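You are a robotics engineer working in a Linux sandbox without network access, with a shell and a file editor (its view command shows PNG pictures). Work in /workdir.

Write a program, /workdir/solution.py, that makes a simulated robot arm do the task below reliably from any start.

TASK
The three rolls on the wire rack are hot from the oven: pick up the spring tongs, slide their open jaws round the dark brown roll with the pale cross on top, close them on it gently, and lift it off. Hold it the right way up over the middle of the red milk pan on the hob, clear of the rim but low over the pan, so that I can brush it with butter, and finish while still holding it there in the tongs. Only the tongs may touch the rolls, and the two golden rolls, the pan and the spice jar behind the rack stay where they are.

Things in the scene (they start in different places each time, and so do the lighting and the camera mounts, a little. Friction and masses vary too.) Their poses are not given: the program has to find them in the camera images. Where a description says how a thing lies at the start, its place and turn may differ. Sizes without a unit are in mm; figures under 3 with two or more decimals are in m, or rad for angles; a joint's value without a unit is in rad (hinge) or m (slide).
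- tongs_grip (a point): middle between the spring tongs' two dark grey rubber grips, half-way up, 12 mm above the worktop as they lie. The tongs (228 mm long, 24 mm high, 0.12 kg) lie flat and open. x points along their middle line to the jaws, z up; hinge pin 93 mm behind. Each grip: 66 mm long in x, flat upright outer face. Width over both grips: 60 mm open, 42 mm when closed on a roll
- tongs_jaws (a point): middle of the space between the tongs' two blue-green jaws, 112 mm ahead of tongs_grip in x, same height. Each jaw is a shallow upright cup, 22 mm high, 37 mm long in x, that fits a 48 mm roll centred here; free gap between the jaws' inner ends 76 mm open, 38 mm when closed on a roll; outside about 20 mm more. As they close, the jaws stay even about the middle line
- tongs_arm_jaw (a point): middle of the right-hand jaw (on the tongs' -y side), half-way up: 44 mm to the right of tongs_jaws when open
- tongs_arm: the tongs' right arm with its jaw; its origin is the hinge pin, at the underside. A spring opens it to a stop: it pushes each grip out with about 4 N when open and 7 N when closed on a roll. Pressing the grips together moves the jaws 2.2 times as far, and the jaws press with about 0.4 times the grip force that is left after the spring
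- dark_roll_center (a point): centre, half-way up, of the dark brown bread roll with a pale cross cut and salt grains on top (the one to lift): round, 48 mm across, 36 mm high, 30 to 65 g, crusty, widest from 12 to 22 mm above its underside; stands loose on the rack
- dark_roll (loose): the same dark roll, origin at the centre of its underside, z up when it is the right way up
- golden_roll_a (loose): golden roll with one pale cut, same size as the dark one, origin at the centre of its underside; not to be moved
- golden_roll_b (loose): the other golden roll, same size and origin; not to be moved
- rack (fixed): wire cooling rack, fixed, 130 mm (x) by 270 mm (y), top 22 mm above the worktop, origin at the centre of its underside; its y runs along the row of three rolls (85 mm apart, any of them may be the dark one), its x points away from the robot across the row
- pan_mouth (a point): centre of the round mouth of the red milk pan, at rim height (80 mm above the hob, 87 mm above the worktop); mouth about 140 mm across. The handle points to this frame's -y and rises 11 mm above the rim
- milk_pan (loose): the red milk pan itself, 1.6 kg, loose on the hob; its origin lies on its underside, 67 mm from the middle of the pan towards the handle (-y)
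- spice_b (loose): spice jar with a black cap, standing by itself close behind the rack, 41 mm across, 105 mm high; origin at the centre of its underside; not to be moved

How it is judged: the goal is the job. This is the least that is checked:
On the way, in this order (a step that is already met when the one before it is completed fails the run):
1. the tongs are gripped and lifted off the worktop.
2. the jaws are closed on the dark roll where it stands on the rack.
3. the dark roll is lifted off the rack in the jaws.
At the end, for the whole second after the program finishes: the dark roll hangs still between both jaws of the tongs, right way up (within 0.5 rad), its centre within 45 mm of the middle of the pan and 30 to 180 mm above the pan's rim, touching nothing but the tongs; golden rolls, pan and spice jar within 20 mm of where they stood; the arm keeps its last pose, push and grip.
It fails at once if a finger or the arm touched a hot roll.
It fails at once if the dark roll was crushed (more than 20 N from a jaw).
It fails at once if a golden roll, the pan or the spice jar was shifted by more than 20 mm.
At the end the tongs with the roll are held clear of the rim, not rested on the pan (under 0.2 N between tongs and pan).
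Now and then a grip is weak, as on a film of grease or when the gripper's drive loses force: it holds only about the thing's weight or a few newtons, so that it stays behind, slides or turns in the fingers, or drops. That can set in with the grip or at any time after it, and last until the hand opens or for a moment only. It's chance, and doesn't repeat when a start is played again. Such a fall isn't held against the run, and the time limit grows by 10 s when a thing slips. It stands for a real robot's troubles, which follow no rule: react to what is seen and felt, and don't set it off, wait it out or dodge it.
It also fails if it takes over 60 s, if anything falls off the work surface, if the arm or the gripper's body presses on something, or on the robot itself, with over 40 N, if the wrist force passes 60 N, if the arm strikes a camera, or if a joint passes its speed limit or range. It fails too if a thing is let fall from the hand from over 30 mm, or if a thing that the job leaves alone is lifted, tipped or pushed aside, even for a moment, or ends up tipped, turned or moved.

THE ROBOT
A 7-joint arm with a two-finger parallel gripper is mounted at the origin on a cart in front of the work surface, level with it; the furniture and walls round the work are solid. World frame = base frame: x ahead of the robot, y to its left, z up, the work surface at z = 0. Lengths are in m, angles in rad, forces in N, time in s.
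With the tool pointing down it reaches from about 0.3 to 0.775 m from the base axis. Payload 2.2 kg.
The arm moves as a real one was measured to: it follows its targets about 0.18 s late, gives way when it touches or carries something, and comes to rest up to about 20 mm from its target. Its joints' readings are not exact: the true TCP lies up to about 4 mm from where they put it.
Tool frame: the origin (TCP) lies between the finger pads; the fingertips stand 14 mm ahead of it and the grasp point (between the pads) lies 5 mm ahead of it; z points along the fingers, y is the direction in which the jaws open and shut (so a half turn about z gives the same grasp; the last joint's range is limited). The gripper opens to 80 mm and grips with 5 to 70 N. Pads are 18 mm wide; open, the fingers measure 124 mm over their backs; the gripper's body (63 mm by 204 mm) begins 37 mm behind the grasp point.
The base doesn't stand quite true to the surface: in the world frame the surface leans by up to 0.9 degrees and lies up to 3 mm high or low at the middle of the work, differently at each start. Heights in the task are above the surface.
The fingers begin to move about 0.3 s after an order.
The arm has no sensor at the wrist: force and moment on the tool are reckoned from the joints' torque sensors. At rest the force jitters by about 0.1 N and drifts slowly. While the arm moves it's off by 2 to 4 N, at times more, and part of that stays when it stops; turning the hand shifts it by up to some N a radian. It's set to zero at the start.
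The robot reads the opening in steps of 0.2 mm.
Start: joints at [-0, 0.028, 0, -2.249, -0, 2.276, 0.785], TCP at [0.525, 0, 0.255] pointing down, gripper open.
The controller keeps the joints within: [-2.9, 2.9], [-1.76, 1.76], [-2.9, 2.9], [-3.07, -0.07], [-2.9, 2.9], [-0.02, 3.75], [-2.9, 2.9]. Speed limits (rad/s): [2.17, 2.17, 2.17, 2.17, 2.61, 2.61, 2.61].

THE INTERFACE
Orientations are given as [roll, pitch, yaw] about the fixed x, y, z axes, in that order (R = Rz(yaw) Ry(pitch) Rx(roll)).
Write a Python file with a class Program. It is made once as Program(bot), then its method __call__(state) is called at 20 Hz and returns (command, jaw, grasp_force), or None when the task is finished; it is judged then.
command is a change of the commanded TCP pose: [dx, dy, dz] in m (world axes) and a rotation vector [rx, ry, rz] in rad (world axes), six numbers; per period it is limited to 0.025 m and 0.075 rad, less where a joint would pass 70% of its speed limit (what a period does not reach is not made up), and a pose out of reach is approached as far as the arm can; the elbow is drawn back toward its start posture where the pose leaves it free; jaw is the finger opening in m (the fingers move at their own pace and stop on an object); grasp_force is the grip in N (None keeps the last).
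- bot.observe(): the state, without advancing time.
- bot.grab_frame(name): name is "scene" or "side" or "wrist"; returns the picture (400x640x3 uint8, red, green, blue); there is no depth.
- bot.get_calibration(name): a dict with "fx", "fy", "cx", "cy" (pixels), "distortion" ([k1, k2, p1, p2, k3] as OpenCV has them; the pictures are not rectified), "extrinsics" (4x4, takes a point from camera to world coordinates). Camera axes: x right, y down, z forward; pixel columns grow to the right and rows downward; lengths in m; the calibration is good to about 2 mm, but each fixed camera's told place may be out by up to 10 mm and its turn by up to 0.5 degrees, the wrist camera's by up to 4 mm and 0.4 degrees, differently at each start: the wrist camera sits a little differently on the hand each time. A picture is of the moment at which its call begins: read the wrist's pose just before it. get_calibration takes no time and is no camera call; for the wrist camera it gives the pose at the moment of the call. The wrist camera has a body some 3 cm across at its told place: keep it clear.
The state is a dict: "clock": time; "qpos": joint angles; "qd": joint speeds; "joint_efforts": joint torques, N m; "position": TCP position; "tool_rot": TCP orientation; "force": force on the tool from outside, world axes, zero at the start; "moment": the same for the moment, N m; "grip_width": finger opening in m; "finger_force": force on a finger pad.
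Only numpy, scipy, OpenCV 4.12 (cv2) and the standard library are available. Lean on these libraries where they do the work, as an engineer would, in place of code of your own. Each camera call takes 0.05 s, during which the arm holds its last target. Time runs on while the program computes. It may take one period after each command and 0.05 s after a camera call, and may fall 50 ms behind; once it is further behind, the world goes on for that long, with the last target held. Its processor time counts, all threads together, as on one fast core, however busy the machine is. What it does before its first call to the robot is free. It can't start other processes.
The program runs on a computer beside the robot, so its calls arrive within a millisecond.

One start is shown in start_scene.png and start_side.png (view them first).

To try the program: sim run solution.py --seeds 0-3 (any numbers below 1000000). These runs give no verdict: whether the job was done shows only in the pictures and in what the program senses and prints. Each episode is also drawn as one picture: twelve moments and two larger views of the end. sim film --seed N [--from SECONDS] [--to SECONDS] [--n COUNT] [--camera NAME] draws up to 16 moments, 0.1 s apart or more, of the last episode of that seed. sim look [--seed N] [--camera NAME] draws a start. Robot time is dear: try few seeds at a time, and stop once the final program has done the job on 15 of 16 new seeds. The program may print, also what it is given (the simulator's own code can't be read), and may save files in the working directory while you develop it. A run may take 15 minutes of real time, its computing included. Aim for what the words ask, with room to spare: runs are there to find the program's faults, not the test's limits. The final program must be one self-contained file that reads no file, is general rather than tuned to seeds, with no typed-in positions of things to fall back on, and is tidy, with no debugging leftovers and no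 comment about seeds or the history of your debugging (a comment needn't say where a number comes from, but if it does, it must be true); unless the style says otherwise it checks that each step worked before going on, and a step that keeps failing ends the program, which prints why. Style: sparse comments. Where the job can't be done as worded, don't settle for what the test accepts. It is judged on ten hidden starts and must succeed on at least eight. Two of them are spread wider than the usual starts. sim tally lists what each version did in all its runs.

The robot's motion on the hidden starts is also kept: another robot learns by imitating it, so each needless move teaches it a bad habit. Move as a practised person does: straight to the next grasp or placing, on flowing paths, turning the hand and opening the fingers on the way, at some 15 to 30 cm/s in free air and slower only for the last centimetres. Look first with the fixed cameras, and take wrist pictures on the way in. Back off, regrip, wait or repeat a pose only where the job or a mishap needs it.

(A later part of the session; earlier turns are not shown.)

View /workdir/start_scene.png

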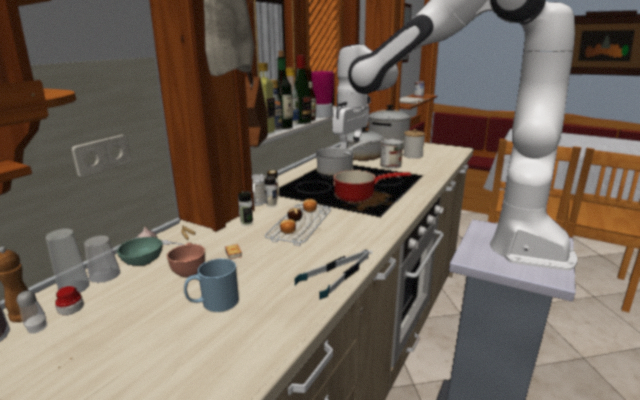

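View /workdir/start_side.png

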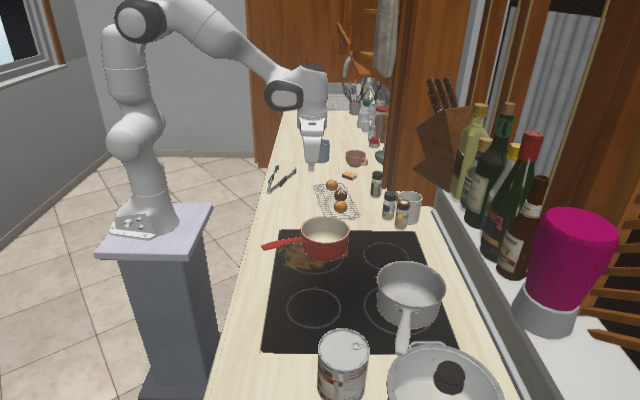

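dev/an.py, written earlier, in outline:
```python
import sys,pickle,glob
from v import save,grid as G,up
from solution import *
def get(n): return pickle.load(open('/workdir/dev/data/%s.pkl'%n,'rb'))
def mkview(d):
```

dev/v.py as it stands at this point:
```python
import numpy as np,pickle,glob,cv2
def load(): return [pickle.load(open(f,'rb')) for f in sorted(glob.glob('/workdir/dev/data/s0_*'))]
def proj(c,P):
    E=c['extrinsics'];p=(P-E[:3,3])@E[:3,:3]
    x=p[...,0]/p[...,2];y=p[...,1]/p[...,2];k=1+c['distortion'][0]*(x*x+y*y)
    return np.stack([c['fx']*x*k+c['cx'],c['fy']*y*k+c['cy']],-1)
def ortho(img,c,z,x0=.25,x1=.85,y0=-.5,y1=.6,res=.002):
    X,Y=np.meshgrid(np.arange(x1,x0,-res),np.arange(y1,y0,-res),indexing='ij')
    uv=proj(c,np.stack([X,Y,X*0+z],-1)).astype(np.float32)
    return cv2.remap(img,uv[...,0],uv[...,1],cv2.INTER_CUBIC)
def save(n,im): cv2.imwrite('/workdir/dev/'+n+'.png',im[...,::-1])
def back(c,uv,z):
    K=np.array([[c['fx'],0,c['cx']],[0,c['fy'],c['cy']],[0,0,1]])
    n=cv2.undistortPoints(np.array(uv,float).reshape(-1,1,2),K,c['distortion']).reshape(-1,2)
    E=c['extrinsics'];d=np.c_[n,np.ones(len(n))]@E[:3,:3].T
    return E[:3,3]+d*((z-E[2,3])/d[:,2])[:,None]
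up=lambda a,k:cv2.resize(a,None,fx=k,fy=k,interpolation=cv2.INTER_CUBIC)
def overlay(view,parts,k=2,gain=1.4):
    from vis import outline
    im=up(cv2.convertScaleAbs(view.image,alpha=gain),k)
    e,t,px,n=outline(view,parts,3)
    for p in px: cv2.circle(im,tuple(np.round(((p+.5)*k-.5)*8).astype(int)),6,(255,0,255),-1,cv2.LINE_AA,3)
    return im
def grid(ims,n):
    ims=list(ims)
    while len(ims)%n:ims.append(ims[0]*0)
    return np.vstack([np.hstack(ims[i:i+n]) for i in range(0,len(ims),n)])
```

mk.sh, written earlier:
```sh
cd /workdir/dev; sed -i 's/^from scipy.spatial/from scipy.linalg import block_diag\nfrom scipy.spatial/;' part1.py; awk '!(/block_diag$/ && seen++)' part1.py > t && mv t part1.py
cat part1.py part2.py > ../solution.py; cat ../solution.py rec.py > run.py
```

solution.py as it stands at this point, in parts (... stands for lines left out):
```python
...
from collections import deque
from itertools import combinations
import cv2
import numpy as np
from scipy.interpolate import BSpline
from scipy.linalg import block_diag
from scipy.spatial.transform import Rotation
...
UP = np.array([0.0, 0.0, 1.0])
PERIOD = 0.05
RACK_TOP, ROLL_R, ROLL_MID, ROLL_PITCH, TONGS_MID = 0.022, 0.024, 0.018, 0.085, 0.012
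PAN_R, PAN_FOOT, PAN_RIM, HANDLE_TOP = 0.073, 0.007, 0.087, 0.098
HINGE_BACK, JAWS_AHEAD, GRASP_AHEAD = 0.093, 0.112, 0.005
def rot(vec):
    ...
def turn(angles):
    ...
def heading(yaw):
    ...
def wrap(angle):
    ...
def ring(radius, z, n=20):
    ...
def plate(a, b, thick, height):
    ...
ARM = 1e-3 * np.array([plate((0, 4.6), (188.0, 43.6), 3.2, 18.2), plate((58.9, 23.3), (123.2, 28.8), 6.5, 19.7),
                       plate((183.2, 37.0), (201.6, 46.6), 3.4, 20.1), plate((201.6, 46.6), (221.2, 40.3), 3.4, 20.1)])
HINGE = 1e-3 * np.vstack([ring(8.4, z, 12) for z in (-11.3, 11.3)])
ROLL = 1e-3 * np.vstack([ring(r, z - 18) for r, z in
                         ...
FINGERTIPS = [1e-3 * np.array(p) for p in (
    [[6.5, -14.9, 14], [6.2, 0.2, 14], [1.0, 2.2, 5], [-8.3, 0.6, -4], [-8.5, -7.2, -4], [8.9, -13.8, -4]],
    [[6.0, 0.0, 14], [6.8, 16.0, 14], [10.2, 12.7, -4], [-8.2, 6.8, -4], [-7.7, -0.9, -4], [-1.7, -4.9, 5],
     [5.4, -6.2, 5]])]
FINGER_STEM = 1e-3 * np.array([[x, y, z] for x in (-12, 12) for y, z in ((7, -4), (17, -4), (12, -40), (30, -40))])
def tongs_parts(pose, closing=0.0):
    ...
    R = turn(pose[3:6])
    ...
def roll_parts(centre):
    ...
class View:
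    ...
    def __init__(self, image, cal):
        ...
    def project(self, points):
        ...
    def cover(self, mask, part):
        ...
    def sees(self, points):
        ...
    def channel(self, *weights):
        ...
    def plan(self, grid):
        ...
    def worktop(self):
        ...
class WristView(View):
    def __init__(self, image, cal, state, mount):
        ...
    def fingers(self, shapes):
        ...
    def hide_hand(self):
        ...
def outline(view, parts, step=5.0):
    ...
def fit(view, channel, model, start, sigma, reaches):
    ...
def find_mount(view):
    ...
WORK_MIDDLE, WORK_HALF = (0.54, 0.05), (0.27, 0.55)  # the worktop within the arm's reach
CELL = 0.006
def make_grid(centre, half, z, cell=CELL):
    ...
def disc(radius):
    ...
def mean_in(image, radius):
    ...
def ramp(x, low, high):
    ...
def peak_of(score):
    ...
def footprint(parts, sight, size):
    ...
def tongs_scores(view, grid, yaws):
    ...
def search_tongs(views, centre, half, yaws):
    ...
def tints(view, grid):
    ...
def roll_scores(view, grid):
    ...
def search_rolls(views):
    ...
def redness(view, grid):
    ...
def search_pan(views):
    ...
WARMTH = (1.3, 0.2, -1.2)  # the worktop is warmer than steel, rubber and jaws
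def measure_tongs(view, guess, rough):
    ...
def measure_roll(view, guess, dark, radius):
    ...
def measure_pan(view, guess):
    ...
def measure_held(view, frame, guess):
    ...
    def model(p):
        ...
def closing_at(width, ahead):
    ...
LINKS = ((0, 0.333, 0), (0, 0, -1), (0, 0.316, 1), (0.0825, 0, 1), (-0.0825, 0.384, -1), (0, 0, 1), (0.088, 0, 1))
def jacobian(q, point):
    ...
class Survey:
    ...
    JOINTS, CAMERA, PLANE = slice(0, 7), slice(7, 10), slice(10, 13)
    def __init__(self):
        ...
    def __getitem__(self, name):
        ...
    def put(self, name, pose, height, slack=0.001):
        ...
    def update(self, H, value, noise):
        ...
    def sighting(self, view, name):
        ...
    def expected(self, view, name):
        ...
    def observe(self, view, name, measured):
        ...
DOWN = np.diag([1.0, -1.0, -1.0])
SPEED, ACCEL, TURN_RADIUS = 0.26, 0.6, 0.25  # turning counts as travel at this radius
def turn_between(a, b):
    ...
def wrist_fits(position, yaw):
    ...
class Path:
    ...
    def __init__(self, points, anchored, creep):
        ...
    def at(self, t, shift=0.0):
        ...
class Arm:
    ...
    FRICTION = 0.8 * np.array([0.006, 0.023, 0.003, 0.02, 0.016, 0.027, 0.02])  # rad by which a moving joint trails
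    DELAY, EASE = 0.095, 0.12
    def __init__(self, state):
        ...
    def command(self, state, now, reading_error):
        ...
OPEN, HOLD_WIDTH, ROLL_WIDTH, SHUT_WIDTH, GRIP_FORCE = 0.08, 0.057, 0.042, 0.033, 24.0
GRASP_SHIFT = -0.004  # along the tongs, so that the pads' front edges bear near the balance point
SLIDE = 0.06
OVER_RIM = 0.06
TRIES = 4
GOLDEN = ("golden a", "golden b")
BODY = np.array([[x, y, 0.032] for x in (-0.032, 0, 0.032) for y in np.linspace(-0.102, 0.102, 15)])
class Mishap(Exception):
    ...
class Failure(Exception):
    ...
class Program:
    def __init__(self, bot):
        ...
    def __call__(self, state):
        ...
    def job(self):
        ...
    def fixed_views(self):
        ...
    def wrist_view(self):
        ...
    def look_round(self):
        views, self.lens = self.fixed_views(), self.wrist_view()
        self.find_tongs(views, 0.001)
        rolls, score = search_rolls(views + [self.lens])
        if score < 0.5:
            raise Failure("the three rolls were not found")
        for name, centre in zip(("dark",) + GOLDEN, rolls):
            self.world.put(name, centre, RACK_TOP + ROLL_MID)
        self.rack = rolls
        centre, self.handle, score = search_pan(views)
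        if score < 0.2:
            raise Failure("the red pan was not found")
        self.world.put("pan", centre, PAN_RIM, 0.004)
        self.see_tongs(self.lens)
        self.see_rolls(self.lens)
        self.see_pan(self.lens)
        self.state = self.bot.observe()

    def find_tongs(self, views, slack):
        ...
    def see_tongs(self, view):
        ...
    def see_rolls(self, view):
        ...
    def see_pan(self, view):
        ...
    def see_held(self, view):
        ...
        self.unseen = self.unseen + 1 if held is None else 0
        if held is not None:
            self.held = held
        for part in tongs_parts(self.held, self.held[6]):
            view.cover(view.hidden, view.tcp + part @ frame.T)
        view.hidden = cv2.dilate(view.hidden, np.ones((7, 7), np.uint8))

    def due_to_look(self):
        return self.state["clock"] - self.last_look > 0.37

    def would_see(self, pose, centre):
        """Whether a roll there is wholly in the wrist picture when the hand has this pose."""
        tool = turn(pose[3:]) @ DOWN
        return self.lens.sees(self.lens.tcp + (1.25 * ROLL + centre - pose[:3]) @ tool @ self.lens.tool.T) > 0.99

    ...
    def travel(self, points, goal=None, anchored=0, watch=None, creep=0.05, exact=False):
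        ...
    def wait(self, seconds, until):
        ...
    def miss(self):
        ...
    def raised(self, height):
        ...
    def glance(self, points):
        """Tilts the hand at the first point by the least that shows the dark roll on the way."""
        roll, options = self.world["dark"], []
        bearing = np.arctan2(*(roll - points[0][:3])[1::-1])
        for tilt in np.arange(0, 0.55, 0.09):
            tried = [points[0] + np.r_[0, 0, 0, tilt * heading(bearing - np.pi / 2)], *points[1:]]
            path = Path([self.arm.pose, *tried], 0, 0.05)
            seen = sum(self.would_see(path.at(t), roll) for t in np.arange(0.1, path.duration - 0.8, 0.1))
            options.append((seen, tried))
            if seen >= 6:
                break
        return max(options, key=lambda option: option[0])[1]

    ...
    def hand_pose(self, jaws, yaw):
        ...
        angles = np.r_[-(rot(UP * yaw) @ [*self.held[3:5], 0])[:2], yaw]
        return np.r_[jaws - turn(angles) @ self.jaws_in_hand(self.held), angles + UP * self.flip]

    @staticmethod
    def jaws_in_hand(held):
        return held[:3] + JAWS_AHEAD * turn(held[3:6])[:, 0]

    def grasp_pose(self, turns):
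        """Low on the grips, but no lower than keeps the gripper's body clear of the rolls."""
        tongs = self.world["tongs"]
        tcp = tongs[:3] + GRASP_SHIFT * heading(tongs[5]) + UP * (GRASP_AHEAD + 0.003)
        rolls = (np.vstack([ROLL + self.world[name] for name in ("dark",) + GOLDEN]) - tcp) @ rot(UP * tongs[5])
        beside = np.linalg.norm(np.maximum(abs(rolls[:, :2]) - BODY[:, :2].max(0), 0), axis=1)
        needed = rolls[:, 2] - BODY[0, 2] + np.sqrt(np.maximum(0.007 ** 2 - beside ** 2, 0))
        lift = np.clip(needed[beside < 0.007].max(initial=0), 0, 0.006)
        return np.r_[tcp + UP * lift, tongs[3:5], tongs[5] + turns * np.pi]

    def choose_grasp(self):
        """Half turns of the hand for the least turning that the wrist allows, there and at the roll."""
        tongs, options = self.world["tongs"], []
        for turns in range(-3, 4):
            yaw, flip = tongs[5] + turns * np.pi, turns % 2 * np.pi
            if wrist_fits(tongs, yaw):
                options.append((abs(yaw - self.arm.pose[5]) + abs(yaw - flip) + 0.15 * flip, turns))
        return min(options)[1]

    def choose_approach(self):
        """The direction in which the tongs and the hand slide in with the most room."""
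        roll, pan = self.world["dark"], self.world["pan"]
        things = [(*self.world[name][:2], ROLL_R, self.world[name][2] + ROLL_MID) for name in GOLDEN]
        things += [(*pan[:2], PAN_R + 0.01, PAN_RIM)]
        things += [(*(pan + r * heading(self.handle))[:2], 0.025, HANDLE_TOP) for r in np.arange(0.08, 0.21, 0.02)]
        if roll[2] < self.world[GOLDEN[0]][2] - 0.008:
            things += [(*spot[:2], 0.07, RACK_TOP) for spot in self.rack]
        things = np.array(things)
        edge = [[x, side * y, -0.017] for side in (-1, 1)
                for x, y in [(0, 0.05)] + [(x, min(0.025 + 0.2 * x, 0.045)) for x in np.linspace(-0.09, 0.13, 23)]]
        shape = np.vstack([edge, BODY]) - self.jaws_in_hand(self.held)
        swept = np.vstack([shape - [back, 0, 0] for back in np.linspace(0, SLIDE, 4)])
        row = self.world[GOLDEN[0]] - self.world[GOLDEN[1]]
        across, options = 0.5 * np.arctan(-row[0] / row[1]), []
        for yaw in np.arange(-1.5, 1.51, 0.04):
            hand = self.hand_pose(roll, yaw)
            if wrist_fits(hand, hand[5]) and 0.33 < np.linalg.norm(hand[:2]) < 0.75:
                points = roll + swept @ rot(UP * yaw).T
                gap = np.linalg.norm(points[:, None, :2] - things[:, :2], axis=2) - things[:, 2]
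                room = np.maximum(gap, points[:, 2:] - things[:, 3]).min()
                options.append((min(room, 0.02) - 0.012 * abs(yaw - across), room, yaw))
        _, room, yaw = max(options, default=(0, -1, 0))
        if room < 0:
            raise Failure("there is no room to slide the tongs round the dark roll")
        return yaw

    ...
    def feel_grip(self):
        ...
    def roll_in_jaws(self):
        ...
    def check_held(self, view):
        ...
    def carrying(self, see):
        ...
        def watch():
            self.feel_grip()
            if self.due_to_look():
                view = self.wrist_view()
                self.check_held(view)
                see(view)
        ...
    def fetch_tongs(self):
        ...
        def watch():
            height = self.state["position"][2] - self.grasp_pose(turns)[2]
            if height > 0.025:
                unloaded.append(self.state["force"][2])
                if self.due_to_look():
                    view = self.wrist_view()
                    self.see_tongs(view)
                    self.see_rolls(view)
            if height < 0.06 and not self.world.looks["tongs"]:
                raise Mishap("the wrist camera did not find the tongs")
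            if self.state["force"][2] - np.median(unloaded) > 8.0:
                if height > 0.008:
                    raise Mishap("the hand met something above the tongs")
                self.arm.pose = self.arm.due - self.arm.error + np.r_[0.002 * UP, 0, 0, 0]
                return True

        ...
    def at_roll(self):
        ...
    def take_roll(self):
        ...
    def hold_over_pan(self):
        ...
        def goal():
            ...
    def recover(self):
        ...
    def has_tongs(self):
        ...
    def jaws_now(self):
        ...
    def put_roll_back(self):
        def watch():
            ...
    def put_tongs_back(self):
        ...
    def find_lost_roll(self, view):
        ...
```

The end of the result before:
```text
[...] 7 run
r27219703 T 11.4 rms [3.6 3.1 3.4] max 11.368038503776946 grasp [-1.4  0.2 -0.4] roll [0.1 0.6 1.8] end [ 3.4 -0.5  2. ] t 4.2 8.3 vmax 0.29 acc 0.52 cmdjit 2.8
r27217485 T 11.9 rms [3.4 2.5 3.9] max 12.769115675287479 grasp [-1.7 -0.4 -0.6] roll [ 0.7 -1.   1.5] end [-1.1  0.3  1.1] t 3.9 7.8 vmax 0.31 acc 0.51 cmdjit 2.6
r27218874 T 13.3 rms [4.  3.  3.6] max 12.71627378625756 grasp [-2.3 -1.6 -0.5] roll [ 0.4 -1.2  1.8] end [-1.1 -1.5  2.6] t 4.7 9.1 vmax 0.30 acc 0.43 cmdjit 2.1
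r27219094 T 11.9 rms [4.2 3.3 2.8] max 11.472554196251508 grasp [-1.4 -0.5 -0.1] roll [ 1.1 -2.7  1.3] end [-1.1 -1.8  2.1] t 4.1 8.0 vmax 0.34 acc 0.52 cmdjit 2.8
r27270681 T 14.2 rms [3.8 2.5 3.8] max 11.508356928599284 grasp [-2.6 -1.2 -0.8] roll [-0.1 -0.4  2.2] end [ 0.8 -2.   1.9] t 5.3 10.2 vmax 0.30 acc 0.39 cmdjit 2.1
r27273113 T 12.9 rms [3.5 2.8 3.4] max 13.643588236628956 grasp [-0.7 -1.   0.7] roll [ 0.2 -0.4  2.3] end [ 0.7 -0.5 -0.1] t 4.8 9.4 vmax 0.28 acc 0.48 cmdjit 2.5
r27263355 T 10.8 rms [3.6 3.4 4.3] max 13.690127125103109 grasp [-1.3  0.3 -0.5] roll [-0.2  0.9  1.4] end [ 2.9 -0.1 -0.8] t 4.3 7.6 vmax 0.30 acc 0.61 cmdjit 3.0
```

```bash
cd /workdir/dev; cat > ends.py <<'E'
from an import *
from v import proj
ims=[]
for r in sys.argv[1:]:
    d=get(r);row=[]
    V=[v for v in d['views'] if v['width']<.047];row.append(cv2.resize(V[0]['image'],(384,240),interpolation=cv2.INTER_AREA))
    for im,c in d['fixed']:
        u,v=np.round(proj(c,d['world']['pan']+[-.04,0,.03])).astype(int);im=np.pad(im,((60,60),(60,60),(0,0)));row.append(up(im[v+20:v+100,u+10:u+110],3))
    ims.append(cv2.putText(np.hstack(row),r,(3,230),0,.5,(255,255,0)))
    print(r,[ (n,(m[0]-e)[:3]*1e3) for n,k,m,e,x in d['obs'] if k=='dark' and m is not None], np.array([h for n,h,u in d['helds']])[[0,-1],4]*1e3)
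save('e',G(ims,2))
E
python3 ends.py $(grep -o '\br[0-9]\{6,\}' out.txt) r27108702
```

View /workdir/dev/e.png

```text
r27219703 [(4, array([-3.9,  4.6,  0.7]))] [ 5.7 -1.2]
r27217485 [(0, array([-4.9,  8. ,  0.1])), (4, array([-1.1, -0.5,  1.3]))] [ 2.3 -6.3]
r27218874 [(0, array([-12.6,   8.1,  -1. ])), (1, array([-0.3,  0.2, -0.5])), (2, array([-0.2,  0.6, -0.8])), (4, array([ 0.4, -0.4, -0.5]))] [7.8 5.8]
r27219094 [(2, array([ 2.6, -1.2,  0.2])), (3, array([ 0.8, -0.6,  0.5])), (4, array([ 0.8, -0.9, -0.1]))] [  7.9 -16.6]
r27270681 [(0, array([-6.8,  2.7, -2.2])), (1, array([-0.1,  0.8, -1.2])), (2, array([-0.6,  1.8, -1.4])), (6, array([ 1. ,  0.1, -1.2])), (7, array([-1. , -0.6,  1.4])), (12, array([-0. , -1. ,  1.1]))] [6.  8.2]
r27273113 [(4, array([ 1.1, -4.2, -3.8])), (5, array([ 1.4, -0.4, -0.7]))] [1.2 6.8]
r27263355 [(0, array([-2. ,  2.8, -1.3])), (1, array([ 0.2,  1.1, -1.8])), (2, array([ 0.2,  1.1, -2. ])), (3, array([ 0.2, -0.2, -0.6]))] [9.4 6.7]
r27108702 [(0, array([ 4.4,  0.2, -0.8])), (1, array([ 0.2,  0.7, -1. ])), (2, array([-0.2,  0.8, -0.3])), (5, array([-0.3,  0.1,  2.2]))] [-4.7 -8.1]
```

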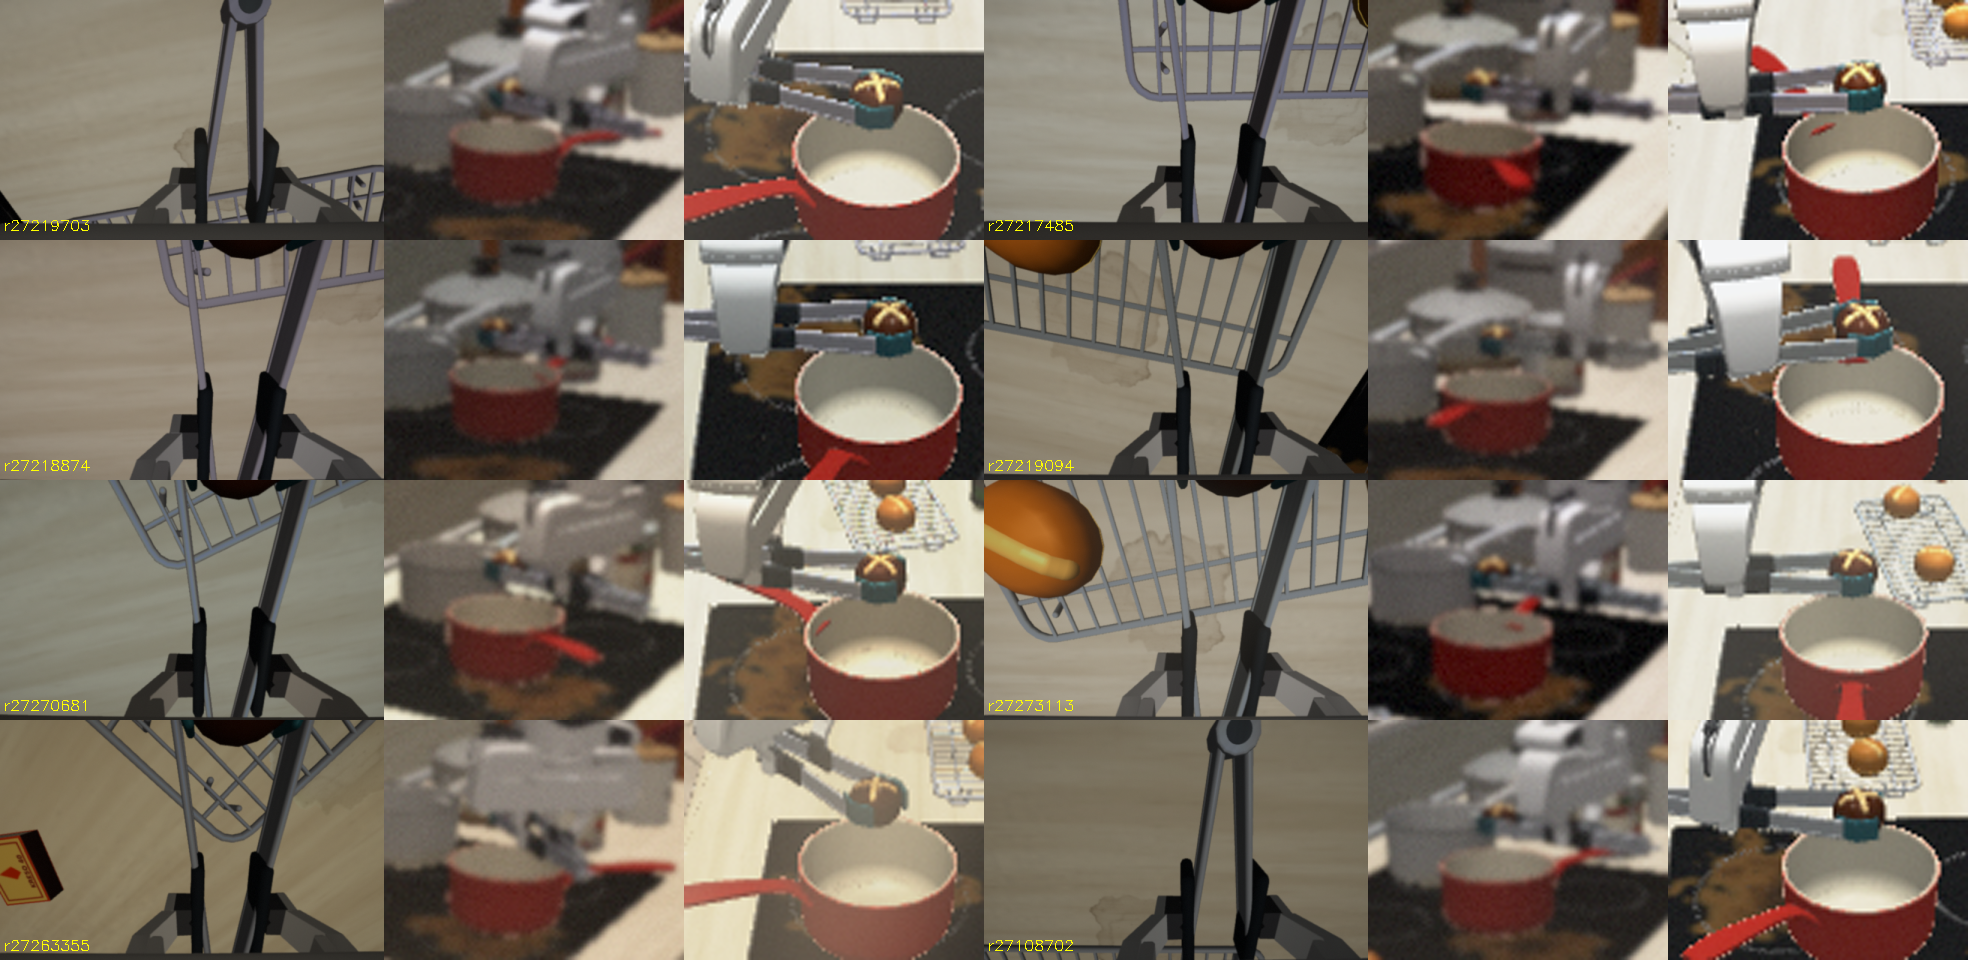

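```bash
cd /workdir/dev; python3 an.py r27263355 os | grep -v tongs; python3 - <<'E'
from an import *
from v import load
class B:
    def __init__(s,d):s.d=d
    def observe(s):return s.d['state']
    def grab_frame(s,n):return s.d[n][0]
    def get_calibration(s,n):return s.d[n][1]
for n,d in enumerate(load()):
    p=Program(B(d));p.state=d['state'];p.arm=Arm(p.state);p.look_round();k=p.choose_grasp();p.flip=k%2*np.pi;g=p.grasp_pose(k);T=p.world['tongs']
    r=(np.vstack([ROLL+p.world[x] for x in ('dark',)+GOLDEN])-g[:3])@rot(UP*g[5])
    cl=np.linalg.norm(np.maximum(np.c_[abs(r[:,:2])-[.032,.102],.032-r[:,2]],0),axis=1).min()
    p.held=np.r_[.004,0,-.008,0,0,0,0];way=(p.arm.pose+g)/2;way[2]=.235
    pts=p.glance([way,g+np.r_[.15*UP,0,0,0],g+np.r_[.06*UP,0,0,0],g])
    print(n,'yaw %.2f flip %d lift %.1f clear %.0f approach %.2f'%(g[5],k%2,(g[2]-T[2]-.008)*1e3,cl*1e3,p.choose_approach()),'looks',p.world.looks['dark'],'tilt %.2f'%np.linalg.norm(pts[0][3:5]),*[p.world[x][:2]*1e3 for x in ('dark',)+GOLDEN])
E
```

View /workdir/dev/e.png

```text
0 dark [-2.   2.8 -1.3] [652.1 220.1  41.6]
0 golden b [ 1.8  5.  -0.1] [661.8  60.8  40.8]
0 pan [  6.9 -13.1   1.3] [ 538.5 -206.7   87.9]
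1 dark [ 0.2  1.1 -1.8] [652.2 220.   41.7]
1 golden b None [661.8  60.9  41. ]
2 dark [ 0.2  1.1 -2. ] [652.5 220.2  41.5]
2 golden a [-7.3 26.4 -0.3] [659.  141.5  41.1]
2 golden b None [662.2  60.3  40.8]
3 dark [ 0.2 -0.2 -0.6] [653.3 219.3  41.6]
22 pan [-0.  -1.6  0.2] [ 538.8 -208.1   88.1]
0 yaw 0.78 flip 1 lift 0.0 clear 124 approach 0.02 looks 1 tilt 0.27 [638.6 244.1] [643.9 151.2] [645.1  60.9]
1 yaw 0.70 flip 0 lift 0.0 clear 43 approach -0.26 looks 1 tilt 0.00 [615.1 187.1] [615.  276.6] [650.2 115.1]
2 yaw 1.22 flip 0 lift 0.0 clear 123 approach -0.10 looks 1 tilt 0.36 [642.  237.5] [619.8  65.8] [620.7 151.2]
3 yaw 1.22 flip 0 lift 0.0 clear 62 approach 0.06 looks 1 tilt 0.54 [649.9 267.6] [660.  92.] [643.  183.4]
4 yaw 1.72 flip 1 lift -0.0 clear 128 approach -0.10 looks 0 tilt 0.18 [684. 152.] [666.  68.] [666. 242.]
5 yaw 2.17 flip 0 lift 0.0 clear 30 approach 0.02 looks 1 tilt 0.00 [608.4  60.5] [601.8 228.4] [603.5 144.7]
6 yaw 1.52 flip 0 lift 0.0 clear 97 approach -0.06 looks 1 tilt 0.18 [607. 243.] [636.  71.] [643.8 155.3]
7 yaw 0.35 flip 0 lift -0.0 clear 117 approach 0.22 looks 0 tilt 0.45 [660. 122.] [633.6 194.3] [636.7 277.8]
8 yaw 1.92 flip 0 lift 0.0 clear 133 approach 0.14 looks 0 tilt 0.18 [672. 152.] [629.6 229.7] [661.3  66.6]
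9 yaw 2.04 flip 0 lift 5.7 clear 7 approach -0.30 looks 1 tilt 0.00 [588.6 261.4] [630.4 197.3] [636.6 111.1]
10 yaw -0.97 flip 0 lift 0.0 clear 166 approach -0.06 looks 1 tilt 0.18 [652.1 220.1] [666. 116.] [661.6  60.9]
11 yaw 0.87 flip 0 lift 0.0 clear 59 approach -0.02 looks 1 tilt 0.09 [616.1 191. ] [621.6 283.1] [616.  109.7]
12 yaw -1.17 flip 0 lift -0.0 clear 86 approach -0.06 looks 1 tilt 0.00 [600.8  89.2] [606.3 166.3] [618.7 249. ]
13 yaw 1.75 flip 0 lift 0.0 clear 87 approach -0.02 looks 1 tilt 0.18 [648.5 191.3] [652.3 102. ] [654.5 274.7]
14 yaw 1.39 flip 1 lift 0.0 clear 134 approach -0.02 looks 0 tilt 0.54 [666. 236.] [678.  68.] [652.  156.7]
15 yaw 1.90 flip 0 lift 6.0 clear 3 approach -0.34 looks 1 tilt 0.00 [615.8 263.8] [643.4 103.3] [642.6 183.4]
16 yaw 0.91 flip 0 lift 0.0 clear 83 approach 0.02 looks 0 tilt 0.45 [666.  68.] [650.9 239.4] [652.2 157.8]
17 yaw -0.91 flip 0 lift 0.0 clear 153 approach 0.06 looks 1 tilt 0.00 [582.5 253. ] [624.1  85. ] [616. 169.]
18 yaw 1.31 flip 0 lift -0.0 clear 73 approach -0.06 looks 0 tilt 0.54 [672. 248.] [666. 158.] [655.1  85.7]
19 yaw 0.00 flip 0 lift 0.0 clear 120 approach 0.10 looks 1 tilt 0.00 [613.3 145.6] [606.4 227.2] [637.3  64.1]
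20 yaw 1.59 flip 1 lift -0.0 clear 128 approach -0.46 looks 1 tilt 0.00 [629.7 104.4] [639.2 196.4] [631.9 281.5]
21 yaw -1.07 flip 0 lift 0.0 clear 226 approach 0.10 looks 0 tilt 0.27 [660. 200.] [690.  26.] [678. 116.]
22 yaw -1.17 flip 0 lift -0.0 clear 119 approach 0.18 looks 1 tilt 0.00 [626.5 261.3] [658.6  93.4] [650.  177.4]
23 yaw 1.86 flip 0 lift 2.7 clear 7 approach 0.18 looks 1 tilt 0.00 [646.  171.3] [619.5 248.2] [650.  77.]
24 yaw 0.71 flip 1 lift 0.0 clear 61 approach -0.50 looks 1 tilt 0.09 [630. 158.] [643.4 259.1] [656.9  86. ]
25 yaw 2.08 flip 0 lift -0.0 clear 18 approach -0.46 looks 1 tilt 0.00 [614.4 173.1] [629.6 276. ] [645.3 102.7]
26 yaw 0.71 flip 0 lift 0.0 clear 46 approach 0.14 looks 1 tilt 0.36 [629.6 253.1] [651.8 167.3] [666.  68.]
27 yaw -0.70 flip 0 lift 0.0 clear 178 approach 0.14 looks 1 tilt 0.18 [621.8  44.8] [617.8 140.9] [595.2 223.4]
28 yaw 1.56 flip 0 lift 4.9 clear 7 approach 0.06 looks 1 tilt 0.00 [608.7 275.1] [619.9 105.9] [605.4 188.8]
29 yaw 1.26 flip 1 lift 0.0 clear 12 approach -0.06 looks 1 tilt 0.09 [642.2  67.8] [589.1 223. ] [608.4 141.7]
30 yaw 0.60 flip 1 lift 0.0 clear 79 approach 0.14 looks 1 tilt 0.09 [634.8 233.3] [646.2 142.1] [672.  50.]
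31 yaw -0.17 flip 0 lift 0.0 clear 135 approach 0.22 looks 0 tilt 0.00 [684.  86.] [625.3 252.9] [639.1 167.4]
32 yaw 0.70 flip 0 lift 0.0 clear 18 approach -0.22 looks 1 tilt 0.27 [643.6 104.8] [615.8 190.7] [593.3 272.3]
33 yaw 0.00 flip 0 lift 0.0 clear 133 approach 0.02 looks 1 tilt 0.36 [653.2 137.7] [652.4  55.9] [640.3 223.8]
34 yaw 1.22 flip 0 lift 0.0 clear 85 approach 0.90 looks 0 tilt 0.27 [666. 110.] [660. 188.] [650.4 279.6]
35 yaw 1.54 flip 1 lift 0.0 clear 90 approach 0.06 looks 1 tilt 0.09 [640.3 179. ] [655.   95.3] [655.5 266.8]
36 yaw 1.13 flip 1 lift 0.0 clear 22 approach -0.34 looks 1 tilt 0.00 [630.2 214.8] [655.3 133.1] [666.  26.]
37 yaw 1.22 flip 0 lift 0.0 clear 150 approach -0.50 looks 1 tilt 0.27 [643.1  54.1] [640.7 152.2] [623.1 231. ]
38 yaw 1.59 flip 1 lift 0.0 clear 26 approach 0.02 looks 0 tilt 0.09 [690.  56.] [653.9 229.4] [656.7 142. ]
39 yaw 1.46 flip 0 lift 0.0 clear 68 approach 0.02 looks 1 tilt 0.00 [622.1 131.2] [644.1 220.7] [652.2  46.4]
```

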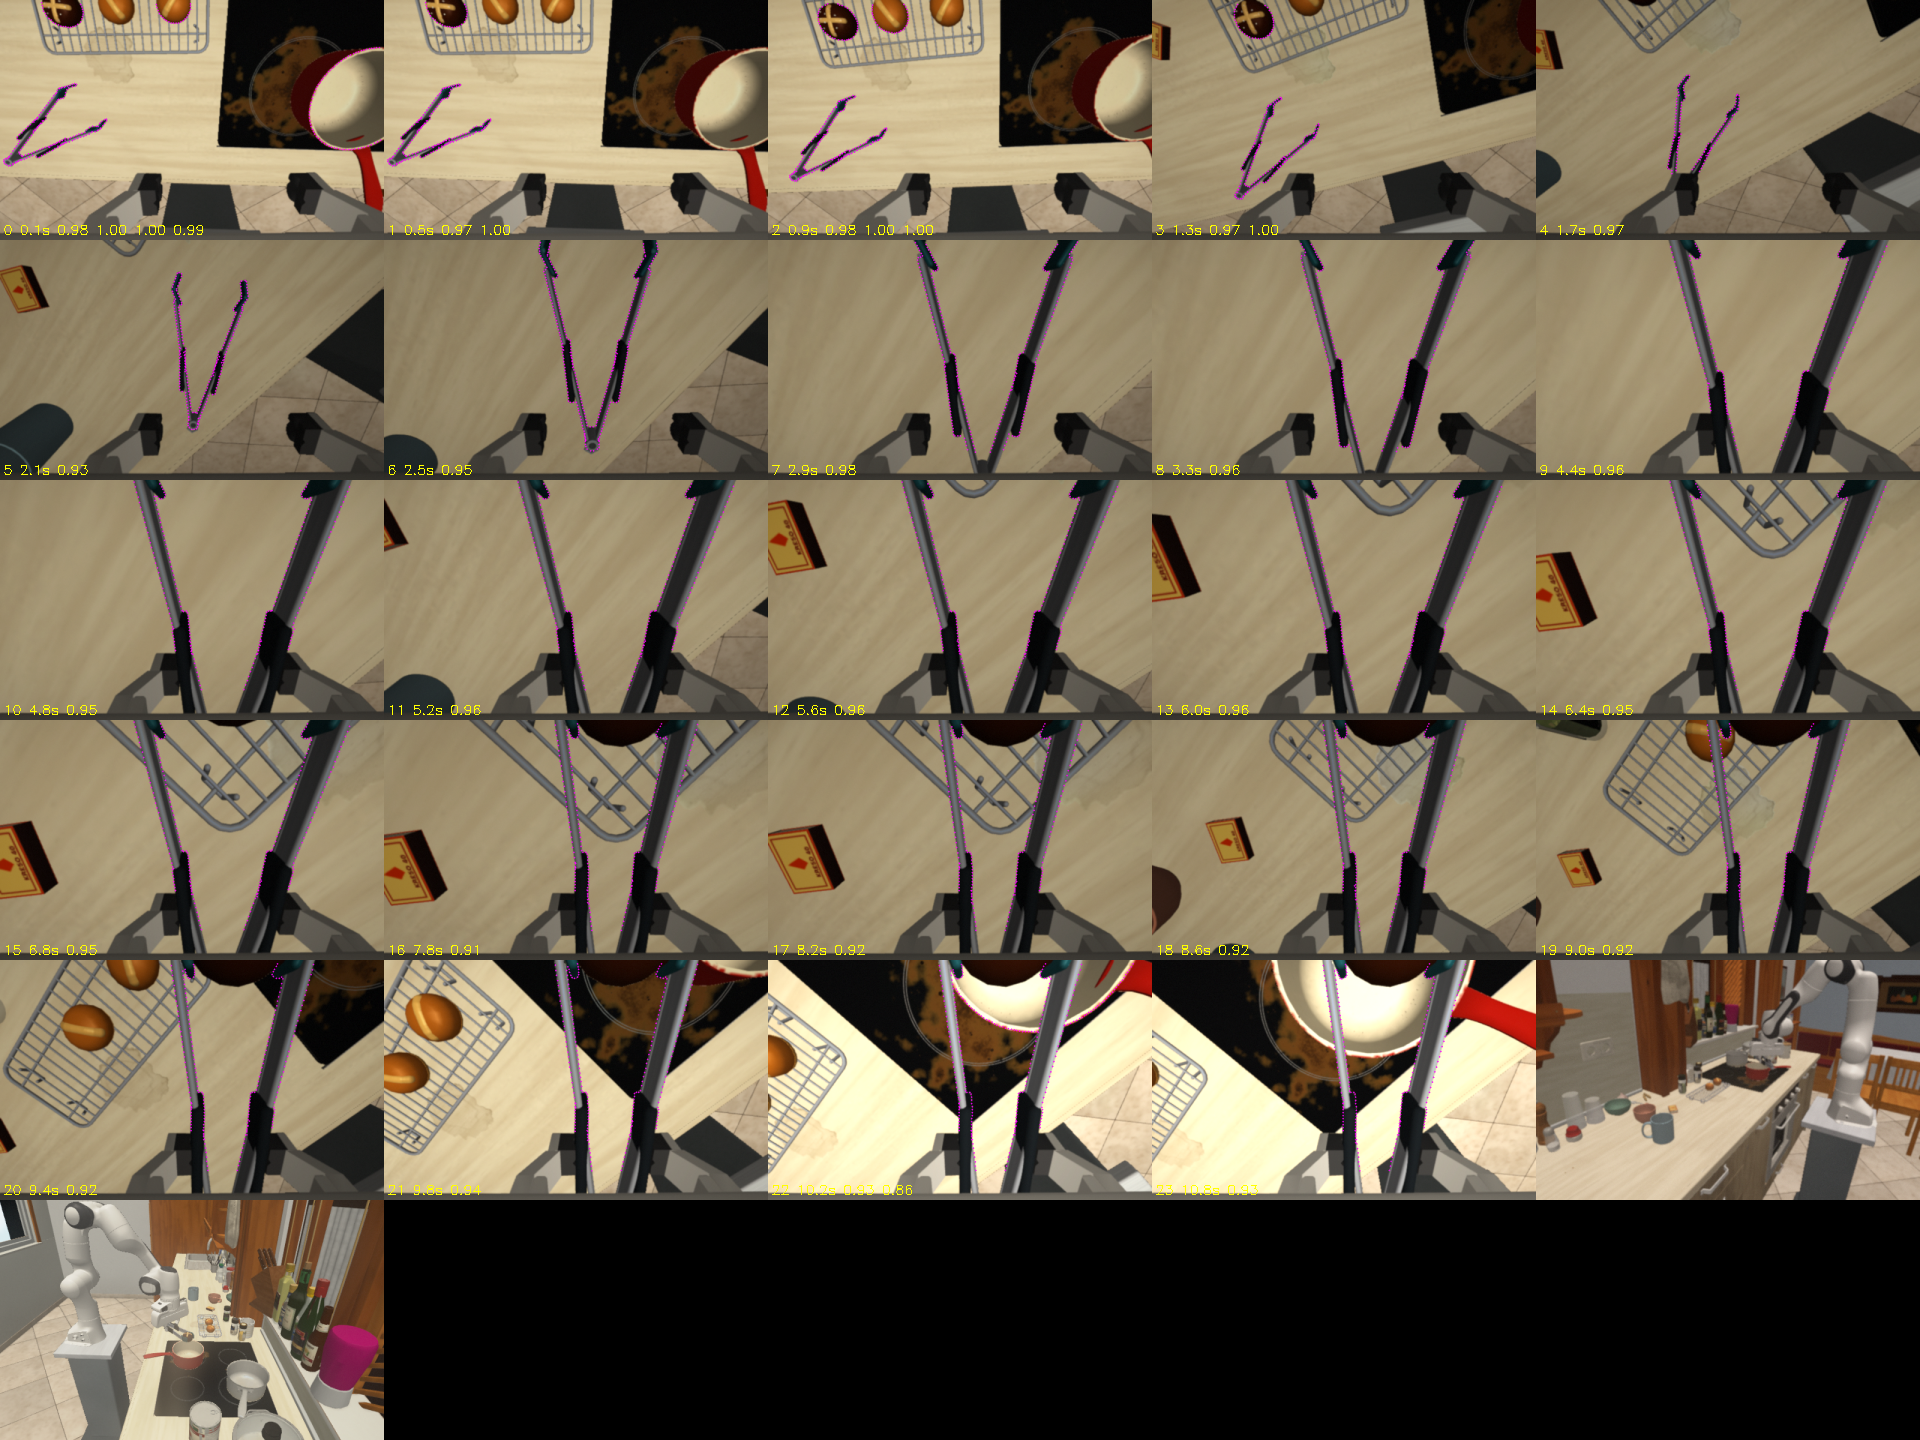

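```bash
cd /workdir/dev; python3 - <<'E'
s=open('part2.py').read()
a=s.index('    def grasp_pose');b=s.index('    def choose_grasp')
s=s[:a]+'''    def grasp_pose(self, turns):
        """On the grips; a little higher and leaning away where the gripper's body would come near a roll."""
        tongs, margin = self.world["tongs"], 0.009
        tcp = tongs[:3] + GRASP_SHIFT * heading(tongs[5]) + UP * (GRASP_AHEAD + 0.0025)
        rolls = (np.vstack([ROLL + self.world[name] for name in ("dark",) + GOLDEN]) - tcp) @ rot(UP * tongs[5])
        beside = np.linalg.norm(np.maximum(abs(rolls[:, :2]) - BODY[:, :2].max(0), 0), axis=1)
        needed = (rolls[:, 2] - BODY[0, 2] + np.sqrt(np.maximum(margin ** 2 - beside ** 2, 0))) * (beside < margin)
        rise = np.clip(needed.max(), 0, 0.014)
        lean = np.sign(rolls[np.argmax(needed), 1]) * 0.65 * rise / BODY[:, 1].max()
        return np.r_[tcp + 0.35 * rise * UP, tongs[3:5] + lean * heading(tongs[5])[:2], tongs[5] + turns * np.pi]

'''+s[b:]
s=s.replace('''                options.append((min(room, 0.02) - 0.012 * abs(yaw - across), room, yaw))''','''                if (points[:, 0] < roll[0] + 0.055).all():  # the jars stand behind
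                    options.append((min(room, 0.013) - 0.012 * abs(yaw - across), room, yaw))''')
s=s.replace('if seen >= 6:','if seen >= 4:').replace('1.25 * ROLL','1.2 * ROLL').replace('np.arange(0, 0.55, 0.09)','np.arange(0, 0.65, 0.09)')
s=s.replace('''                if self.due_to_look():
                    view = self.wrist_view()
                    self.see_tongs(view)''','''                first_sight = not self.world.looks["dark"] and self.would_see(self.arm.due, self.world["dark"])
                if self.due_to_look(0.15 if first_sight else 0.37):
                    view = self.wrist_view()
                    self.see_tongs(view)''')
s=s.replace('''    def due_to_look(self):
        return self.state["clock"] - self.last_look > 0.37''','''    def due_to_look(self, gap=0.37):
        return self.state["clock"] - self.last_look > gap''')
s=s.replace('''        self.see_pan(self.lens)
        self.state = self.bot.observe()
''','''        self.see_pan(self.lens)
        self.state = self.bot.observe()
        self.last_look = self.state["clock"] + 0.2
''')
open('part2.py','w').write(s)
E
sh mk.sh
cat > emu.py <<'E'


_R = Program
class Program(_R):
    t_trig = None
    def __call__(s, st):
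        global GRASP_SHIFT
        if MODE == 'pivot': GRASP_SHIFT = ARG if s.held_at_first is None else -0.004
        r = super().__call__(st)
        if r is None: return r
        c, j, f = r
        if s.t_trig is None and (s.has_roll if MODE in ('drive', 'turn', 'both') else s.held is not None): s.t_trig = st['clock']
        if s.t_trig is not None:
            dt = st['clock'] - s.t_trig - ARG
            if MODE == 'drive' and 0 < dt < .5: f = 5
            if MODE == 'turn' and 0 < dt < .6: f = 8.5
            if MODE in ('drop', 'both') and 0 < dt < .6: j = .07
        return c, j, f
E
cat > emu.sh <<'E'
cd /workdir/dev; (cat run.py; echo "MODE, ARG = '$1', $2"; cat emu.py) > run_$1.py; cd ..; sim run dev/run_$1.py --seeds $3 | grep -v -e printed -e '^1 run' | sed 's/(forces.*limit)//'
E
sh emu.sh drop 0.6 1; sh emu.sh pivot 0.016 7;  sh emu.sh drive 0.1 1; sh emu.sh turn 0.5 7
```

```text
seed 1: ran (18.2 s)
  peaks : {'wrist_N': 2.84, 'joint_speed': 0.36}
    At 5.0 s the grip on the tongs gave way: starting again from the tongs.
    Holding the dark roll over the pan.
    r27413650 flip 0 {'tongs': 6, 'dark': 4, 'golden a': 3, 'golden b': 1, 'pan': 3} err [ -0.2  -3.8   2.2  -1.6  21.   -5.7 -41.7   2.7   4.4   0.1   0.8  -8.   -2. ]
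seed 1 drawn, picture: /workdir/pics/film_55_1.png
seed 7: ran (13.27 s, 0.07 s of it while the program computed)
  peaks : {'wrist_N': 2.9, 'joint_speed': 0.28}
    Holding the dark roll over the pan.
    r27452965 flip 0 {'tongs': 5, 'dark': 3, 'golden a': 5, 'golden b': 4, 'pan': 3} err [ -0.   -1.7   1.7  -2.4  22.5  -5.3 -39.8   2.4   3.8   0.4   0.5   1.7   8.3]
seed 7 drawn, picture: /workdir/pics/film_56_7.png
seed 1: ran (25.73 s, 0.13 s of it while the program computed)
  peaks : {'wrist_N': 2.82, 'joint_speed': 0.35}
    At 7.9 s the roll slipped out of the jaws: starting again from the tongs.
    Holding the dark roll over the pan.
    r27511949 flip 0 {'tongs': 7, 'dark': 4, 'golden a': 6, 'golden b': 3, 'pan': 3} err [ -0.2  -3.4   1.6  -1.8  20.9  -6.3 -42.2   2.3   5.8   0.1   0.2  -8.4  -0.4]
seed 1 drawn, picture: /workdir/pics/film_57_1.png
seed 7: ran (28.34 s, 0.09 s of it while the program computed)
  peaks : {'wrist_N': 3.67, 'joint_speed': 0.35}
    At 8.8 s the roll slipped out of the jaws: starting again from the tongs.
    Holding the dark roll over the pan.
    r27579550 flip 0 {'tongs': 7, 'dark': 4, 'golden a': 7, 'golden b': 6, 'pan': 2} err [  0.   -1.9   1.8  -2.1  22.8  -4.3 -40.7   3.    4.5   0.3   1.    2.8   8.3]
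seed 7 drawn, picture: /workdir/pics/film_58_7.png
```

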